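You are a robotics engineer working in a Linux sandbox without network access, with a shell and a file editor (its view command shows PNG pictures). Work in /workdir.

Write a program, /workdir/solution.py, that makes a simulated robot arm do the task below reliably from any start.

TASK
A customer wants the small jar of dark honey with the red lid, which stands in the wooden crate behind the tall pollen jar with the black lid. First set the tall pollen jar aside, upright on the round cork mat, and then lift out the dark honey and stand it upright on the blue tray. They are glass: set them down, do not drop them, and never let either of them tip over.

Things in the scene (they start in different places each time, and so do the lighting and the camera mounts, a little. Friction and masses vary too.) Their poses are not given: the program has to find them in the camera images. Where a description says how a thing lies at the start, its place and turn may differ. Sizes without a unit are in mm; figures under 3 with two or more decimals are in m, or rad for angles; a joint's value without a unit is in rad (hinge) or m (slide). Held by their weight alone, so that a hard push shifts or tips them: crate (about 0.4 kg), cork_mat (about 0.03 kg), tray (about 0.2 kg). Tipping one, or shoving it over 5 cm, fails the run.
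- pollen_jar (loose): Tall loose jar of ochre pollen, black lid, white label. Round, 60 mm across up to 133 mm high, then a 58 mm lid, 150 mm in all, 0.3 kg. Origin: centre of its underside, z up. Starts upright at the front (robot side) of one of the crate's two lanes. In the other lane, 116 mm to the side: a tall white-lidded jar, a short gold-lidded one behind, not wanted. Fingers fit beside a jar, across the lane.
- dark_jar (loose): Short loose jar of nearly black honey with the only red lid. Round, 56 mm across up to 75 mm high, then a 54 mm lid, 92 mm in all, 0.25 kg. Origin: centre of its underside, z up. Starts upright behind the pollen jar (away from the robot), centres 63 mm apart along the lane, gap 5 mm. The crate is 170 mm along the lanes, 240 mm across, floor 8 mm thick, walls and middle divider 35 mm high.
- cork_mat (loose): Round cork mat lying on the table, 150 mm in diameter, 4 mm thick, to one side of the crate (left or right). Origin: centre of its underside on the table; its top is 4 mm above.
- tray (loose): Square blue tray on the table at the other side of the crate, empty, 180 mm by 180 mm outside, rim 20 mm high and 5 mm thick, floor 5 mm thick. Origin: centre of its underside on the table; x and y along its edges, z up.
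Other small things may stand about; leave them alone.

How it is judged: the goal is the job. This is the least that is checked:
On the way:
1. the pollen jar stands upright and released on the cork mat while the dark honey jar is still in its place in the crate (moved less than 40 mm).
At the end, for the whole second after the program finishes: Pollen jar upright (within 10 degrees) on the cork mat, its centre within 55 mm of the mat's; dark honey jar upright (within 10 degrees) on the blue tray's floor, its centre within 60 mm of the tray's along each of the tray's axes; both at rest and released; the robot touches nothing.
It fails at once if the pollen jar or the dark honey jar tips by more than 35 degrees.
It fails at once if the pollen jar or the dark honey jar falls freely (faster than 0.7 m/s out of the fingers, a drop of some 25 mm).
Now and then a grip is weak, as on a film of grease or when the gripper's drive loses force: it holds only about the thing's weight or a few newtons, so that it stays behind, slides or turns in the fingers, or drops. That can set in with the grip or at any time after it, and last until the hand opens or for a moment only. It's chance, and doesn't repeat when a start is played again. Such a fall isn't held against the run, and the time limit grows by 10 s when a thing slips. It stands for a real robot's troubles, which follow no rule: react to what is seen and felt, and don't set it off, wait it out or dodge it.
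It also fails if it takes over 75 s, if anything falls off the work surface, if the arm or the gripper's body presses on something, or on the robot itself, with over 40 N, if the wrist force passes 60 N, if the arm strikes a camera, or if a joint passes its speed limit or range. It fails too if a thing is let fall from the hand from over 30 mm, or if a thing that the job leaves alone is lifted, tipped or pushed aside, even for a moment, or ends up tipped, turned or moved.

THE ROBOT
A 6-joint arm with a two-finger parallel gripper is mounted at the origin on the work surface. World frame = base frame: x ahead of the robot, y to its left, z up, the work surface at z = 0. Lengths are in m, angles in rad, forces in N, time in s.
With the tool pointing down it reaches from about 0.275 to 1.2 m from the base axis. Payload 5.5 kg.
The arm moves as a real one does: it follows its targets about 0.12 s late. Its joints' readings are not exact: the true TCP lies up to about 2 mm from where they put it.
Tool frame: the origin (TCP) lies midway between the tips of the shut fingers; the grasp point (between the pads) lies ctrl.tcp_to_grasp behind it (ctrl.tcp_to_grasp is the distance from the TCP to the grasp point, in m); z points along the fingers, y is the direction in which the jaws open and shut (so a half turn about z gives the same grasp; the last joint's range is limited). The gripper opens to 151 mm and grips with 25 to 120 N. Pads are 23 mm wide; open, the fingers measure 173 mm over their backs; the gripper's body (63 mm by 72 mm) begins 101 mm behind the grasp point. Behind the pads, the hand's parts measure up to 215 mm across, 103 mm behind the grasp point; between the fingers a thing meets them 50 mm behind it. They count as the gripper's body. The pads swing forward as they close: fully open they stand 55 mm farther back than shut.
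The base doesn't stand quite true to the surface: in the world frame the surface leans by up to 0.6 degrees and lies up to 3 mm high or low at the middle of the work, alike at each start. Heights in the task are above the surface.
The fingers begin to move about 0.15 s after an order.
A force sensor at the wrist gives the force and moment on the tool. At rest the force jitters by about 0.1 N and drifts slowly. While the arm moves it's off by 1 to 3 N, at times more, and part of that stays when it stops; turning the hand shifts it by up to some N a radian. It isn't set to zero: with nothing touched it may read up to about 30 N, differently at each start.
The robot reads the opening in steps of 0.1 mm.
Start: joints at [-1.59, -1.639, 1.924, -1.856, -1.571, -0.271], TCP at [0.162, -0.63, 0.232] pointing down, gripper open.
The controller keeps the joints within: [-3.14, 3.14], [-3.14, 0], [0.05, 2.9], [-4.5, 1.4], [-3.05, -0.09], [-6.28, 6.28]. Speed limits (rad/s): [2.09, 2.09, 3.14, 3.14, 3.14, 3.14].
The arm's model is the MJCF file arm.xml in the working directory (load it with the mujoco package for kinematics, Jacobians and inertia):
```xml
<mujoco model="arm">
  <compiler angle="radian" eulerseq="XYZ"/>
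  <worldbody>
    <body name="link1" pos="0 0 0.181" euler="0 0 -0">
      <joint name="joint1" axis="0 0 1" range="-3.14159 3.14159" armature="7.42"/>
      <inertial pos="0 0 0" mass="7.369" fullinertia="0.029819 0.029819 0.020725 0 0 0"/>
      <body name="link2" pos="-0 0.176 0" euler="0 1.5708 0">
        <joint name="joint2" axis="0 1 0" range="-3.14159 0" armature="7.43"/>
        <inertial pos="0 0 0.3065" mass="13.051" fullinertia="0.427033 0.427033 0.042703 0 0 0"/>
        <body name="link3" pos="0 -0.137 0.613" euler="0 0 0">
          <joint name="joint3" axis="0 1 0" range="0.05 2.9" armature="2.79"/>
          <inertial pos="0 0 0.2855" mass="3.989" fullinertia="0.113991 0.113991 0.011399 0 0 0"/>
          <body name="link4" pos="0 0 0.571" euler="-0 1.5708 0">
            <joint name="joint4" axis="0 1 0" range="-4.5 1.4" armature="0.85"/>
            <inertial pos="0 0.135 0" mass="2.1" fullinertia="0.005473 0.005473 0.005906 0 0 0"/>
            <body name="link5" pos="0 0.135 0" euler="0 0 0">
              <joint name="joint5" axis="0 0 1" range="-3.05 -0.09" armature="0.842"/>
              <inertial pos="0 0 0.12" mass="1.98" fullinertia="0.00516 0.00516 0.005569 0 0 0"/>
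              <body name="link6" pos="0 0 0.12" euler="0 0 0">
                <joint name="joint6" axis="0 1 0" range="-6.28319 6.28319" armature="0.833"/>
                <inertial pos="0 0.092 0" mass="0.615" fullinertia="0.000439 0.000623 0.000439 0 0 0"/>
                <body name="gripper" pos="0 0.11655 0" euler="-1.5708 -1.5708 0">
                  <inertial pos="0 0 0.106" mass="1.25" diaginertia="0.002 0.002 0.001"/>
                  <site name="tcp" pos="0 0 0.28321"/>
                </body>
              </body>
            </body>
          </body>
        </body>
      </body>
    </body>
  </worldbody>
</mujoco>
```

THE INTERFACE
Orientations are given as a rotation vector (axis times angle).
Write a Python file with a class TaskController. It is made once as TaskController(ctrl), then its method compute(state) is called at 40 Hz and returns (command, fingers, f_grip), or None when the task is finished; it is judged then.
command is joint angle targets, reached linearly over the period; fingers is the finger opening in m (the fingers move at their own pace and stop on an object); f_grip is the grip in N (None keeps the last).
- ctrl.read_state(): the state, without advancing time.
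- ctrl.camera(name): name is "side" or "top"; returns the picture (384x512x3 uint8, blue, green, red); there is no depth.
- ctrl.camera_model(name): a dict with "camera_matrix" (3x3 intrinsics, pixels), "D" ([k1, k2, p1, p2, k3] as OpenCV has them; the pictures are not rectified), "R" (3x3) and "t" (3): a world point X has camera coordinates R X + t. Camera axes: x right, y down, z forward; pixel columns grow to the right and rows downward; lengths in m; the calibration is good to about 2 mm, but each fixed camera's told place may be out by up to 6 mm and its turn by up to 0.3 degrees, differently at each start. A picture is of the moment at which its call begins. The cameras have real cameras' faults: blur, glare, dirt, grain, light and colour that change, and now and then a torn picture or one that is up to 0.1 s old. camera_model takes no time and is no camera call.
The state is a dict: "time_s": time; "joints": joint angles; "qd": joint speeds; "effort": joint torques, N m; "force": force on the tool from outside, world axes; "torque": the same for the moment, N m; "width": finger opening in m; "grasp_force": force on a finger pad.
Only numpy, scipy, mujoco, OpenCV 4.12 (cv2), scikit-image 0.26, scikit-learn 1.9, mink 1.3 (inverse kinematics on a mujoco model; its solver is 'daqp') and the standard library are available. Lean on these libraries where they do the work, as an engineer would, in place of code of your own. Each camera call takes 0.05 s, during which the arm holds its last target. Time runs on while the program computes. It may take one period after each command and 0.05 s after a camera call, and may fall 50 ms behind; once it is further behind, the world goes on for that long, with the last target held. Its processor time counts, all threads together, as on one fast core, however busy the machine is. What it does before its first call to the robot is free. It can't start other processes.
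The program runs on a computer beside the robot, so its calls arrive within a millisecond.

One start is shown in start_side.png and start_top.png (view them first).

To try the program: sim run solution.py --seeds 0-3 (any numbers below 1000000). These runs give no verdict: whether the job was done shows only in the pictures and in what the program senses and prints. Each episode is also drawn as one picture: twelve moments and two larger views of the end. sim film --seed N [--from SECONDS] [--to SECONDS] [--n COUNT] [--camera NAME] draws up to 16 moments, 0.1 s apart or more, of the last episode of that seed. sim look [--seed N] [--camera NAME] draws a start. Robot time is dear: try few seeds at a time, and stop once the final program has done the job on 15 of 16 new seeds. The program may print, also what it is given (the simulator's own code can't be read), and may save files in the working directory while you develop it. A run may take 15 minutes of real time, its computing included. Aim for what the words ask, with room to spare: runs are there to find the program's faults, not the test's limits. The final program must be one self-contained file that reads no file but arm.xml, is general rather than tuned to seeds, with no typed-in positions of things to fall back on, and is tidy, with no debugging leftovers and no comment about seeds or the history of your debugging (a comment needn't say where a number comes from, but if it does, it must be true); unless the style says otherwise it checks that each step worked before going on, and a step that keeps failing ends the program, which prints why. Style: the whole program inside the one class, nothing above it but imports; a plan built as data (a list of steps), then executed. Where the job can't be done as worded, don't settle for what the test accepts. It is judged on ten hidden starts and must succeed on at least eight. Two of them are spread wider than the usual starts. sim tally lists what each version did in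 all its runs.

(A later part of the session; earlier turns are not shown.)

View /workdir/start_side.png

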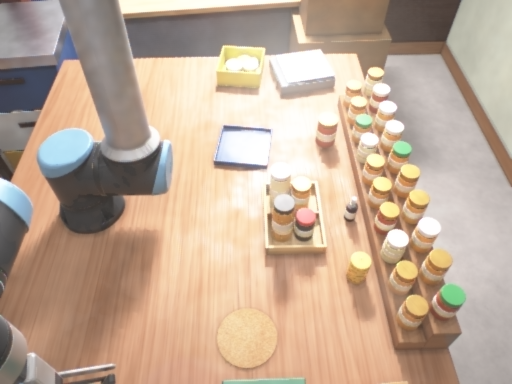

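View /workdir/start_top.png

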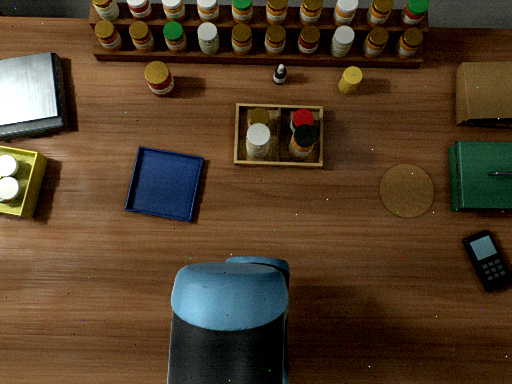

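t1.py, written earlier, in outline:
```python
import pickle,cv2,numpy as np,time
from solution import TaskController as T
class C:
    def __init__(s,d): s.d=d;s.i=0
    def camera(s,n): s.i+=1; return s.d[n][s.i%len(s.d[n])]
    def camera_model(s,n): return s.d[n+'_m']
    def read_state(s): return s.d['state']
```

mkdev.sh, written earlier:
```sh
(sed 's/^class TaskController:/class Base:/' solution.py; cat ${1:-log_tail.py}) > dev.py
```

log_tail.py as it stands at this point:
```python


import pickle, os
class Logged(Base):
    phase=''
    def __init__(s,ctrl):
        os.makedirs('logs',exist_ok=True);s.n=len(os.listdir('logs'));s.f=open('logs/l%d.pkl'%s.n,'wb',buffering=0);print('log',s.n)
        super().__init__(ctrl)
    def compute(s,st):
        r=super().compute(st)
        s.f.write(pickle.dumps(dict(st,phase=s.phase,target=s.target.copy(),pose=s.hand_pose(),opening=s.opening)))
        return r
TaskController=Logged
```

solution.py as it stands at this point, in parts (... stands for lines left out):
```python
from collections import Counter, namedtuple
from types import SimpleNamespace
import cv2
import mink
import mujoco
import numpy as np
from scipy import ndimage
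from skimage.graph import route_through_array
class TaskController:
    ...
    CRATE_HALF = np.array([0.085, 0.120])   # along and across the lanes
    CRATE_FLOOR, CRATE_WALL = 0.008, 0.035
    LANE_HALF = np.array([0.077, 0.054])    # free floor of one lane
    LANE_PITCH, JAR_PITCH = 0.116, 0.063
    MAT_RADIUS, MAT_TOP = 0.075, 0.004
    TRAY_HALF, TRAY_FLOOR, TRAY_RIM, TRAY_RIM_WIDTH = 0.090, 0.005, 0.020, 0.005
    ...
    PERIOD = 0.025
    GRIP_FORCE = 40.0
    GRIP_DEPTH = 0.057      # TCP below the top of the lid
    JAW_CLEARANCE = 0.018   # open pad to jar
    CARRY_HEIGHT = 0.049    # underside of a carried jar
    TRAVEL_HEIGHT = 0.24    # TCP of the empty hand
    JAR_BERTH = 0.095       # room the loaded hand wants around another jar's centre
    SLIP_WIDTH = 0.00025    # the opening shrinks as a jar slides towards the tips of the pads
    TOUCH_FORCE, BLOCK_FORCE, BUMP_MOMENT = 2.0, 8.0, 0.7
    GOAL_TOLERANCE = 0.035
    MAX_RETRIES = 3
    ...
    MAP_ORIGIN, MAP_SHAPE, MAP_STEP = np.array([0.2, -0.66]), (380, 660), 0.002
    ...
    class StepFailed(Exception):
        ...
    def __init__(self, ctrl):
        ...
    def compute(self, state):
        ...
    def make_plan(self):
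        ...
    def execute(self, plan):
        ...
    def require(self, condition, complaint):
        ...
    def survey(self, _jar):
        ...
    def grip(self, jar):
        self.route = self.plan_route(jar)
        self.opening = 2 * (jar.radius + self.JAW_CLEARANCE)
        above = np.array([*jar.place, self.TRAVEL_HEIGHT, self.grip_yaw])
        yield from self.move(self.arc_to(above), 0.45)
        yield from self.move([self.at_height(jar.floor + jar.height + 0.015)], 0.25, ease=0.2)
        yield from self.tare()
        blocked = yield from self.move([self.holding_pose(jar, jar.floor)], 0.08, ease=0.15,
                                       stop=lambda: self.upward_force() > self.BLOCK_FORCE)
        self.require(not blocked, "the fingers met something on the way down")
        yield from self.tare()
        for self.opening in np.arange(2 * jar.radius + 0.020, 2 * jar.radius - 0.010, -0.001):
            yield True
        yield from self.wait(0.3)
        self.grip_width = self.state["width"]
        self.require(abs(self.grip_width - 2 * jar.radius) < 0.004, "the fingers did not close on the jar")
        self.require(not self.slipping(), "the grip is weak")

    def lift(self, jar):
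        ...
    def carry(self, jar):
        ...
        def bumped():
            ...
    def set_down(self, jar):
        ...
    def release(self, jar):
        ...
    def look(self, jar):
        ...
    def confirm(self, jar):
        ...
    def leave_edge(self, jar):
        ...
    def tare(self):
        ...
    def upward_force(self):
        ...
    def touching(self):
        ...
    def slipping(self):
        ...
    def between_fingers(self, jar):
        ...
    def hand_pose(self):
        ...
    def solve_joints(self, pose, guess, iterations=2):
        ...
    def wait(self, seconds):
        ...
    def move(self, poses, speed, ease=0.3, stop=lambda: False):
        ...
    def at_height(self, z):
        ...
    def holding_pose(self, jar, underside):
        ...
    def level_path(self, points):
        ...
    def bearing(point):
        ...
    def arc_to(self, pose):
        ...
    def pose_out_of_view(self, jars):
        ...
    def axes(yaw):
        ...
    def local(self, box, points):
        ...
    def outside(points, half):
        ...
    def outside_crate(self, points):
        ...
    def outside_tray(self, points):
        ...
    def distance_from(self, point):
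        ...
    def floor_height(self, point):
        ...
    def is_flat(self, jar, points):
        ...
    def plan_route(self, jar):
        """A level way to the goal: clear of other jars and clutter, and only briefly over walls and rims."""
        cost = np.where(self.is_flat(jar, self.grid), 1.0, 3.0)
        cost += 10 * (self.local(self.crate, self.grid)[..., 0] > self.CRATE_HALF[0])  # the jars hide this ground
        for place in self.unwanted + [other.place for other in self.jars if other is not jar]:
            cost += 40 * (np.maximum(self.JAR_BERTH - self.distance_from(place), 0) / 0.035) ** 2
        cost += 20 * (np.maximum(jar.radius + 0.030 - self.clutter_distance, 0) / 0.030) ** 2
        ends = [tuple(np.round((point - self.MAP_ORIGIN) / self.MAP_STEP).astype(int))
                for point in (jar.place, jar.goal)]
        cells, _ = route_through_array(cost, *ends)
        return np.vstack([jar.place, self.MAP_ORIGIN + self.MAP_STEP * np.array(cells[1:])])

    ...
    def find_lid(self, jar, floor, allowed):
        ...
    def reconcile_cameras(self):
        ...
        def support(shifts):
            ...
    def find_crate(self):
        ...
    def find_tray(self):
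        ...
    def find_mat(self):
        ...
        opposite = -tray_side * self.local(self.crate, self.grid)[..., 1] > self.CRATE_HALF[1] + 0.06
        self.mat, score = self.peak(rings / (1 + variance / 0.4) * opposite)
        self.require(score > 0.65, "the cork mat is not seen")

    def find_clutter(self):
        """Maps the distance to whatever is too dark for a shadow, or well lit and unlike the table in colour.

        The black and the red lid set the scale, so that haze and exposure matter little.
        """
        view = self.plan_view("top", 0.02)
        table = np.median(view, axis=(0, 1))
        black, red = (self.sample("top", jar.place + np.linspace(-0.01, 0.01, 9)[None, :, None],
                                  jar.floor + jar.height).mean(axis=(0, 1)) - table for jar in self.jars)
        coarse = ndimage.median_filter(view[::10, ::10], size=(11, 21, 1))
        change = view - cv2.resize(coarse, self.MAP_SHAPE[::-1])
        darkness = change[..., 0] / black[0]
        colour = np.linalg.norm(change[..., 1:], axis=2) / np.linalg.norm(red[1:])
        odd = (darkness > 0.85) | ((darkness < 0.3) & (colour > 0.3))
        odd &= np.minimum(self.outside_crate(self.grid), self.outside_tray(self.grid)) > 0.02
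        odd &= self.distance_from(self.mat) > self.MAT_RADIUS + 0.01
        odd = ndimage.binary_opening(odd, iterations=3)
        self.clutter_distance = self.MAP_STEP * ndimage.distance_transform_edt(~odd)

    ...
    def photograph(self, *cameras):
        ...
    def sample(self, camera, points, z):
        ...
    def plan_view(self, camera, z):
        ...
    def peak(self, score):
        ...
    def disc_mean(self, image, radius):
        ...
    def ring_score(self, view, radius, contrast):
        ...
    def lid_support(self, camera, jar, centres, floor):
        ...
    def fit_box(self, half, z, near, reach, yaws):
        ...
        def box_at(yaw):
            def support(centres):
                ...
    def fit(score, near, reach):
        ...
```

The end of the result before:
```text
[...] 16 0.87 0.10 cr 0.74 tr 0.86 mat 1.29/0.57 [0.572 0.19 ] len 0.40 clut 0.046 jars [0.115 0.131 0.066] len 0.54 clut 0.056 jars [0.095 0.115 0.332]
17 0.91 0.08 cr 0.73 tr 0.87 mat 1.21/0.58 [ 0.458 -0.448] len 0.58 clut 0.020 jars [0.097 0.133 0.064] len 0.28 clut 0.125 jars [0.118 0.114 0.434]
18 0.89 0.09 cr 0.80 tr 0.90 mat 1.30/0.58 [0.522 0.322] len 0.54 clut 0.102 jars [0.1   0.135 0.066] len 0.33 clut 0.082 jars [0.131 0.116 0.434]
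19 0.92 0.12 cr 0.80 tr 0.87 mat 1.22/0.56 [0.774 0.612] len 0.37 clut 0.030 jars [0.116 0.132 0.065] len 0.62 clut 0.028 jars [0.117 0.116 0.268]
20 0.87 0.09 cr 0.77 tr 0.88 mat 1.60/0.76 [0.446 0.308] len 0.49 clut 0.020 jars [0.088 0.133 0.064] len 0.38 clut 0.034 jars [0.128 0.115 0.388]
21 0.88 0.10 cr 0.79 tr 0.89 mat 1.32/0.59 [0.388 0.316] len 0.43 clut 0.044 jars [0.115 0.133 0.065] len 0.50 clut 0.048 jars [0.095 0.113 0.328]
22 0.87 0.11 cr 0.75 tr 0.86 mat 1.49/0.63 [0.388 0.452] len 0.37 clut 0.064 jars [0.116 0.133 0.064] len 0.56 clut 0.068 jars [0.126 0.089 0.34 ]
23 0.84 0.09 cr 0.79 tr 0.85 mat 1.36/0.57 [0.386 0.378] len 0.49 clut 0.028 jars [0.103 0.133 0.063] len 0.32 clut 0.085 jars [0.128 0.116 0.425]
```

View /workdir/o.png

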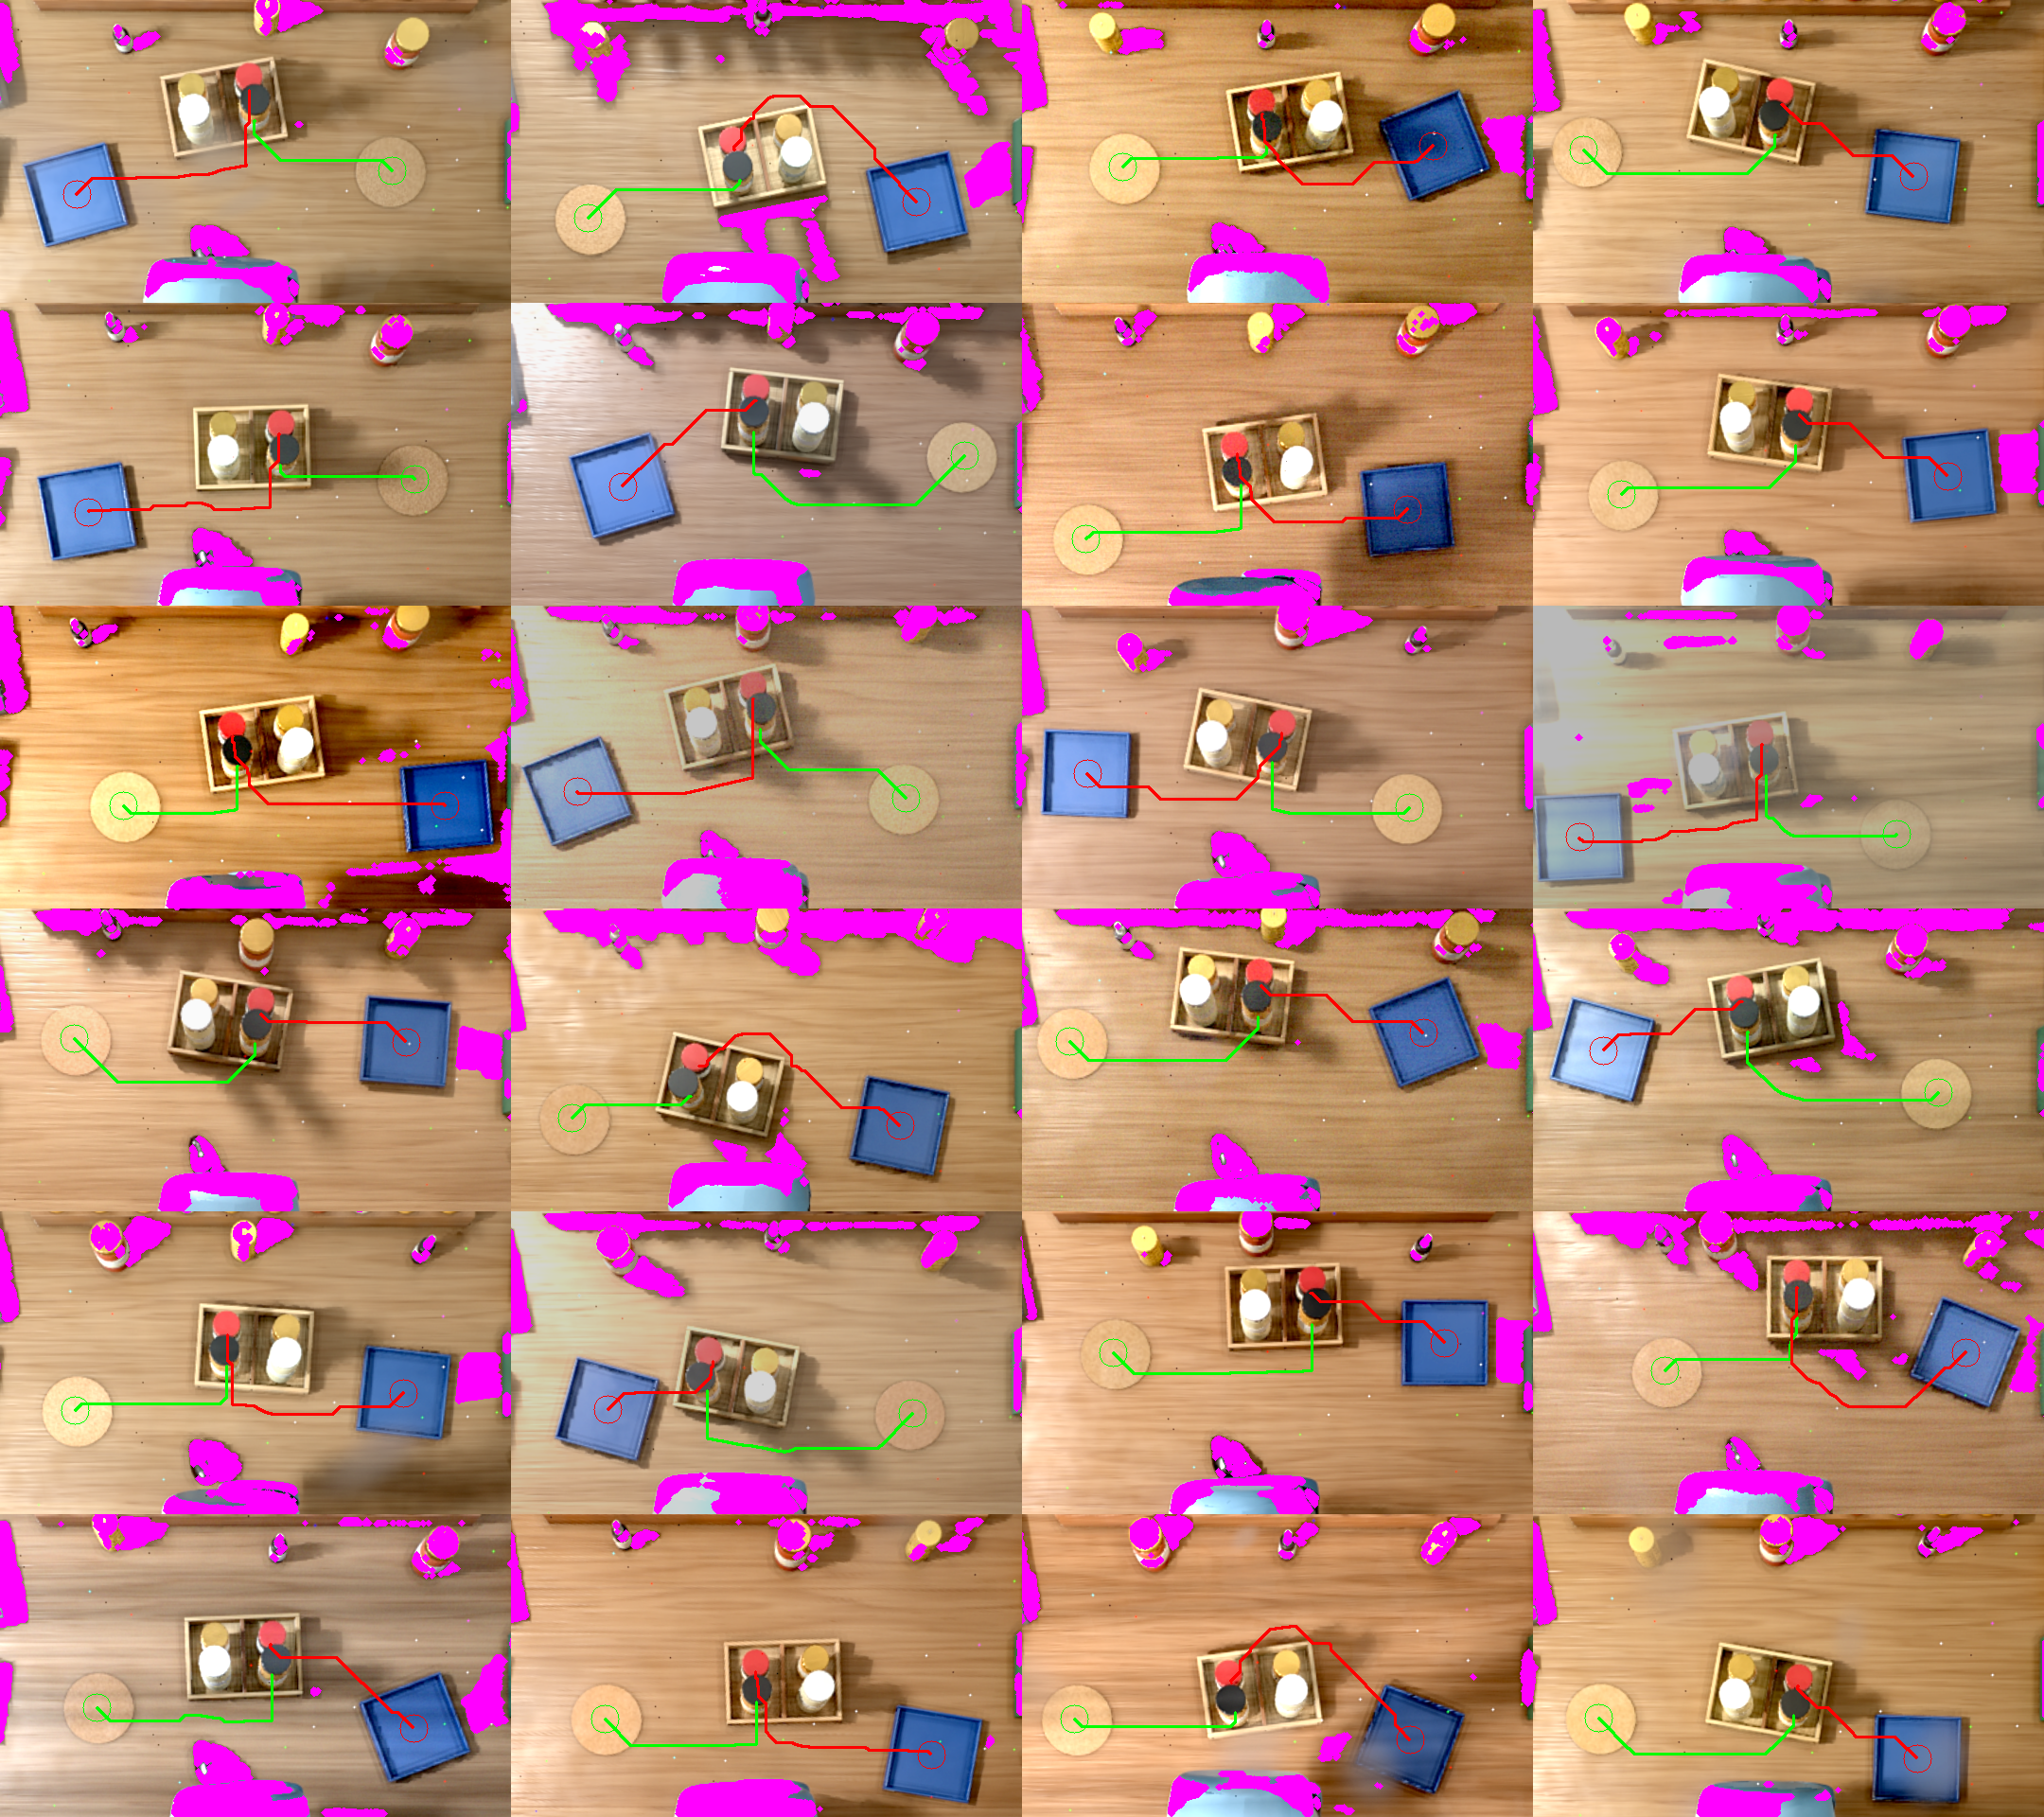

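```bash
cd /workdir; cat > t8.py <<'E'
from t1 import *
from scipy import ndimage
for i in range(24):
    d=pickle.load(open(f'data/g{i}.pkl','rb'));s=T(C(d));list(s.survey(None))
    o=[]
    for c,z in (('top',.03),('side',.03)):
        view=s.plan_view(c,z);coarse=ndimage.median_filter(view[::10,::10],size=(11,21,1));ch=view-cv2.resize(coarse,s.MAP_SHAPE[::-1])
        e=ndimage.grey_opening(-ch[...,0],size=(9,9));e2=ndimage.grey_opening(-ch[...,1]-ch[...,2],size=(9,9))
        av=s.distance_from([.335,.11])<.012
        L=s.local(s.crate,s.grid)
        zone=(s.grid[...,0]>.385)&(L[...,0]<.0)&(abs(s.grid[...,1])<.4)&(s.outside_crate(s.grid)>.03)&(s.outside_tray(s.grid)>.03)
        dark=np.median(view[...,0])-np.percentile(view[...,0],.5)
        o.append('%s avo %.2f sh %.2f  p.5 %.2f | chroma avo %.2f sh %.2f'%(c,np.median(e[av]),e[zone].max(),dark,np.median(e2[av]),e2[zone].max()))
        if c=='top': e_t,dk=e,dark
    print(i,*o,'ratio %.2f %.2f'%(np.median(e_t[av])/dk,e_t[zone].max()/dk))
E
python t8.py
```

```text
0 top avo 1.89 sh 0.65  p.5 1.98 | chroma avo -0.21 sh 0.33 side avo 0.87 sh 0.72  p.5 1.00 | chroma avo 0.25 sh 0.58 ratio 0.95 0.33
1 top avo -0.00 sh 0.67  p.5 1.77 | chroma avo 0.09 sh 0.05 side avo -0.07 sh 0.59  p.5 0.85 | chroma avo -0.01 sh 0.98 ratio -0.00 0.38
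2 top avo 2.39 sh 0.34  p.5 2.17 | chroma avo 1.50 sh 0.17 side avo 0.78 sh 0.48  p.5 0.82 | chroma avo 0.29 sh 0.64 ratio 1.10 0.16
3 top avo 2.48 sh 0.69  p.5 2.21 | chroma avo 1.20 sh 0.08 side avo 1.13 sh 0.56  p.5 1.37 | chroma avo -0.68 sh 0.47 ratio 1.12 0.31
4 top avo 1.80 sh 0.57  p.5 2.01 | chroma avo 0.00 sh 0.04 side avo 1.07 sh 0.83  p.5 1.31 | chroma avo -0.33 sh 0.47 ratio 0.90 0.29
5 top avo -0.04 sh 0.70  p.5 1.71 | chroma avo -0.04 sh 0.13 side avo -0.02 sh 0.49  p.5 1.14 | chroma avo 0.02 sh 0.27 ratio -0.02 0.41
6 top avo -0.06 sh 0.28  p.5 2.00 | chroma avo -0.25 sh 0.08 side avo -0.04 sh 0.60  p.5 0.92 | chroma avo 0.02 sh 0.80 ratio -0.03 0.14
7 top avo 2.39 sh 0.50  p.5 2.19 | chroma avo 0.80 sh 0.15 side avo 1.04 sh 0.41  p.5 0.91 | chroma avo -0.41 sh 0.27 ratio 1.09 0.23
8 top avo 0.07 sh 0.88  p.5 2.04 | chroma avo -0.48 sh 0.30 side avo -0.04 sh 0.44  p.5 0.89 | chroma avo 0.02 sh 0.66 ratio 0.04 0.43
9 top avo 1.19 sh 0.50  p.5 1.50 | chroma avo -0.51 sh 0.09 side avo 0.91 sh 0.40  p.5 0.84 | chroma avo 0.44 sh 0.27 ratio 0.79 0.33
10 top avo 2.01 sh 0.58  p.5 1.96 | chroma avo -0.68 sh 0.09 side avo 1.11 sh 0.50  p.5 0.90 | chroma avo 0.10 sh 0.49 ratio 1.03 0.30
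11 top avo -0.04 sh 0.43  p.5 0.79 | chroma avo -0.13 sh 0.08 side avo -0.02 sh 0.44  p.5 0.89 | chroma avo -0.04 sh 0.56 ratio -0.05 0.54
12 top avo 0.55 sh 0.71  p.5 2.01 | chroma avo -0.20 sh 0.15 side avo 0.72 sh 0.29  p.5 1.00 | chroma avo 0.64 sh 0.89 ratio 0.27 0.35
13 top avo 0.31 sh 0.38  p.5 1.93 | chroma avo -0.20 sh 0.17 side avo -0.07 sh 0.48  p.5 0.94 | chroma avo -0.02 sh 0.51 ratio 0.16 0.20
14 top avo 1.87 sh 0.65  p.5 1.91 | chroma avo 0.03 sh 0.22 side avo 0.89 sh 0.69  p.5 1.34 | chroma avo 0.14 sh 0.86 ratio 0.98 0.34
15 top avo 1.65 sh 0.76  p.5 2.02 | chroma avo -0.32 sh 0.16 side avo 0.55 sh 0.67  p.5 0.80 | chroma avo 0.29 sh 0.54 ratio 0.82 0.38
16 top avo 2.22 sh 0.33  p.5 2.17 | chroma avo -0.21 sh 0.09 side avo 0.92 sh 0.53  p.5 0.78 | chroma avo 0.08 sh 0.61 ratio 1.02 0.15
17 top avo -0.08 sh 0.47  p.5 1.60 | chroma avo -0.04 sh 0.06 side avo -0.08 sh 0.34  p.5 0.71 | chroma avo 0.02 sh 0.13 ratio -0.05 0.29
18 top avo 2.49 sh 0.70  p.5 2.23 | chroma avo 1.43 sh 0.16 side avo 1.14 sh 0.48  p.5 0.96 | chroma avo 0.07 sh 0.44 ratio 1.12 0.32
19 top avo 0.40 sh 0.75  p.5 1.76 | chroma avo -0.50 sh 0.14 side avo 0.31 sh 0.52  p.5 0.97 | chroma avo 0.53 sh 0.54 ratio 0.23 0.43
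20 top avo 1.77 sh 0.53  p.5 2.23 | chroma avo -0.23 sh 0.15 side avo 1.27 sh 0.37  p.5 1.24 | chroma avo -0.12 sh 0.46 ratio 0.79 0.24
21 top avo -0.02 sh 0.56  p.5 2.16 | chroma avo -0.12 sh 0.24 side avo -0.09 sh 0.37  p.5 0.83 | chroma avo 0.08 sh 0.26 ratio -0.01 0.26
22 top avo -0.13 sh 0.60  p.5 1.91 | chroma avo 0.20 sh 0.06 side avo -0.02 sh 0.61  p.5 0.79 | chroma avo -0.02 sh 0.83 ratio -0.07 0.32
23 top avo -0.02 sh 0.70  p.5 2.19 | chroma avo -0.13 sh 0.13 side avo -0.07 sh 0.41  p.5 0.96 | chroma avo 0.11 sh 0.34 ratio -0.01 0.32
```

```bash
cd /workdir; python - <<'E'
s=open('solution.py').read()
a=s.index('        The black and the red lid set');b=s.index('        odd &= np.minimum')
s=s[:a]+'''        The picture's darkest parts and the red lid set the scale, so that haze and exposure matter little.
        """
        view = self.plan_view("top", 0.02)
        table = np.median(view, axis=(0, 1))
        black = np.percentile(view[..., 0], 0.5) - table[0]
        red = self.sample("top", self.honey.place[None, None], self.honey.floor + self.honey.height)[0, 0] - table
        coarse = ndimage.median_filter(view[::10, ::10], size=(11, 21, 1))
        change = view - cv2.resize(coarse, self.MAP_SHAPE[::-1])
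        darkness = change[..., 0] / black
        colour = np.linalg.norm(change[..., 1:], axis=2) / np.linalg.norm(red[1:])
        odd = (darkness > 0.6) | ((darkness < 0.2) & (colour > 0.35))
'''+s[b:]
s=s.replace("cost += 10 * (self.local","cost += 30 * (self.local")
open('solution.py','w').write(s)
E
python t7.py | cut -c1-200 | awk '{$2="";$3="";print}' | head -30
cat > log_tail.py <<'E'


import pickle, os
class Logged(Base):
    phase=''
    def __init__(s,ctrl):
        os.makedirs('logs',exist_ok=True);s.n=len(os.listdir('logs'));s.f=open('logs/l%d.pkl'%s.n,'wb',buffering=0);print('log',s.n)
        super().__init__(ctrl)
    def compute(s,st):
        r=super().compute(st)
        g=s.program.gi_yieldfrom
        s.phase=g.__name__ if g else 'end'
        s.f.write(pickle.dumps(dict(st,phase=s.phase,target=s.target.copy(),pose=s.hand_pose(),opening=s.opening)))
        return r
    def confirm(s,jar):
        print('  %.1f %s miss'%(s.state['time_s'],jar.name),((jar.place-jar.goal)*1e3).round(1),'width',getattr(s,'grip_width',0))
        yield from super().confirm(jar)
TaskController=Logged
E
sh mkdev.sh; sim run dev.py --seeds 0-3
```

View /workdir/o.png

```text
0   cr 0.73 tr 0.86 mat 1.42/0.55 [ 0.474 -0.46 ] len 0.35 clut 0.154 jars [0.114 0.133 0.066] len 0.55 clut 0.079 jars [0.095 0.115 0.308]
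1   cr 0.74 tr 0.89 mat 1.66/0.74 [0.396 0.352] len 0.37 clut 0.092 jars [0.116 0.134 0.065] len 0.49 clut 0.052 jars [0.095 0.116 0.33 ]
2   cr 0.84 tr 0.90 mat 1.22/0.61 [0.568 0.156] len 0.33 clut 0.108 jars [0.116 0.136 0.066] len 0.50 clut 0.033 jars [0.1 0.116 0.305]
3   cr 0.75 tr 0.89 mat 1.49/0.59 [0.498 0.414] len 0.47 clut 0.082 jars [0.108 0.135 0.065] len 0.34 clut 0.094 jars [0.131 0.116 0.428]
4   cr 0.79 tr 0.90 mat 1.18/0.42 [ 0.536 -0.6 ] len 0.31 clut 0.165 jars [0.116 0.134 0.065] len 0.56 clut 0.018 jars [0.09 0.116 0.291]
5   cr 0.71 tr 0.84 mat 1.77/0.59 [ 0.534 -0.444] len 0.57 clut 0.076 jars [0.095 0.131 0.066] len 0.36 clut 0.106 jars [0.136 0.116 0.456]
6   cr 0.75 tr 0.91 mat 1.31/0.58 [0.764 0.654] len 0.43 clut 0.060 jars [0.115 0.134 0.065] len 0.47 clut 0.072 jars [0.095 0.115 0.352]
7   cr 0.71 tr 0.88 mat 1.22/0.52 [0.732 0.442] len 0.43 clut 0.060 jars [0.108 0.135 0.065] len 0.37 clut 0.084 jars [0.131 0.116 0.411]
8   cr 0.87 tr 0.93 mat 1.45/0.59 [0.544 0.168] len 0.34 clut 0.110 jars [0.116 0.131 0.063] len 0.55 clut 0.062 jars [0.097 0.116 0.258]
9   cr 0.71 tr 0.85 mat 1.44/0.49 [ 0.874 -0.538] len 0.38 clut 0.153 jars [0.113 0.134 0.066] len 0.56 clut 0.059 jars [0.097 0.112 0.327]
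10   cr 0.65 tr 0.87 mat 1.66/0.48 [ 0.454 -0.454] len 0.40 clut 0.072 jars [0.116 0.128 0.065] len 0.52 clut 0.042 jars [0.094 0.116 0.303]
11   cr 0.64 tr 0.75 mat 1.00/0.58 [ 0.888 -0.382] len 0.34 clut 0.076 jars [0.115 0.132 0.066] len 0.55 clut 0.046 jars [0.095 0.114 0.298]
12   cr 0.72 tr 0.85 mat 1.30/0.65 [0.61 0.242] len 0.47 clut 0.086 jars [0.102 0.132 0.063] len 0.33 clut 0.083 jars [0.132 0.116 0.396]
13   cr 0.78 tr 0.89 mat 1.03/0.60 [0.706 0.644] len 0.27 clut 0.096 jars [0.116 0.135 0.065] len 0.58 clut 0.008 jars [0.077 0.112 0.267]
14   cr 0.78 tr 0.89 mat 1.34/0.59 [0.662 0.292] len 0.47 clut 0.126 jars [0.105 0.136 0.066] len 0.39 clut 0.076 jars [0.132 0.116 0.419]
15   cr 0.79 tr 0.88 mat 1.54/0.53 [ 0.458 -0.462] len 0.47 clut 0.131 jars [0.109 0.133 0.066] len 0.34 clut 0.120 jars [0.133 0.116 0.457]
16   cr 0.74 tr 0.86 mat 1.29/0.57 [0.572 0.19 ] len 0.40 clut 0.046 jars [0.115 0.131 0.066] len 0.54 clut 0.069 jars [0.095 0.115 0.332]
17   cr 0.73 tr 0.87 mat 1.21/0.58 [ 0.458 -0.448] len 0.58 clut 0.021 jars [0.097 0.133 0.064] len 0.28 clut 0.144 jars [0.118 0.114 0.434]
18   cr 0.80 tr 0.90 mat 1.30/0.58 [0.522 0.322] len 0.54 clut 0.102 jars [0.1 0.135 0.066] len 0.33 clut 0.082 jars [0.131 0.116 0.434]
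19   cr 0.80 tr 0.87 mat 1.22/0.56 [0.774 0.612] len 0.38 clut 0.136 jars [0.116 0.132 0.065] len 0.51 clut 0.083 jars [0.095 0.113 0.301]
20   cr 0.77 tr 0.88 mat 1.60/0.76 [0.446 0.308] len 0.49 clut 0.020 jars [0.089 0.133 0.064] len 0.38 clut 0.083 jars [0.128 0.115 0.388]
21   cr 0.79 tr 0.89 mat 1.32/0.59 [0.388 0.316] len 0.43 clut 0.044 jars [0.115 0.133 0.065] len 0.50 clut 0.047 jars [0.095 0.113 0.328]
22   cr 0.75 tr 0.86 mat 1.49/0.63 [0.388 0.452] len 0.37 clut 0.072 jars [0.116 0.133 0.064] len 0.54 clut 0.007 jars [0.077 0.116 0.337]
23   cr 0.79 tr 0.85 mat 1.36/0.57 [0.386 0.378] len 0.49 clut 0.030 jars [0.101 0.133 0.063] len 0.32 clut 0.084 jars [0.128 0.116 0.425]
seed 0: ran (38.19 s, 0.99 s of it while the program computed)
  peaks (forces smoothed over 0.04 s; joint_speed as a share of its limit): {'wrist_N': 11.26, 'joint_speed': 0.38}
  printed:
    log 6
      17.9 pollen jar miss [-1.  1.] width 0.058752
      36.6 dark honey miss [1.5 0.5] width 0.054773999999999996
    Done: the pollen jar stands on the mat and the dark honey on the tray.
seed 1: ran (37.98 s, 1.01 s of it while the program computed)
  peaks (forces smoothed over 0.04 s; joint_speed as a share of its limit): {'wrist_N': 11.81, 'joint_speed': 0.4}
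  printed:
    log 5
      18.1 pollen jar miss [0. 3.] width 0.058854
      36.4 dark honey miss [0. 7.] width 0.054773999999999996
    Done: the pollen jar stands on the mat and the dark honey on the tray.
seed 2: ran (37.76 s, 1.03 s of it while the program computed)
  peaks (forces smoothed over 0.04 s; joint_speed as a share of its limit): {'wrist_N': 12.09, 'joint_speed': 0.36}
  printed:
    log 4
      17.8 pollen jar miss [1.  1.5] width 0.058854
      36.1 dark honey miss [-0.5  0.5] width 0.054773999999999996
    Done: the pollen jar stands on the mat and the dark honey on the tray.
seed 3: ran (37.53 s, 1.03 s of it while the program computed)
  peaks (forces smoothed over 0.04 s; joint_speed as a share of its limit): {'wrist_N': 14.95, 'joint_speed': 0.38}
  printed:
    log 7
      17.2 pollen jar miss [ 0.  -4.5] width 0.058854
      35.9 dark honey miss [ 0.5 -6. ] width 0.054773999999999996
    Done: the pollen jar stands on the mat and the dark honey on the tray.
seed 0 drawn, picture: /workdir/pics/film_33_0.png
seed 1 drawn, picture: /workdir/pics/film_33_1.png
seed 2 drawn, picture: /workdir/pics/film_33_2.png
seed 3 drawn, picture: /workdir/pics/film_33_3.png
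4 run
```

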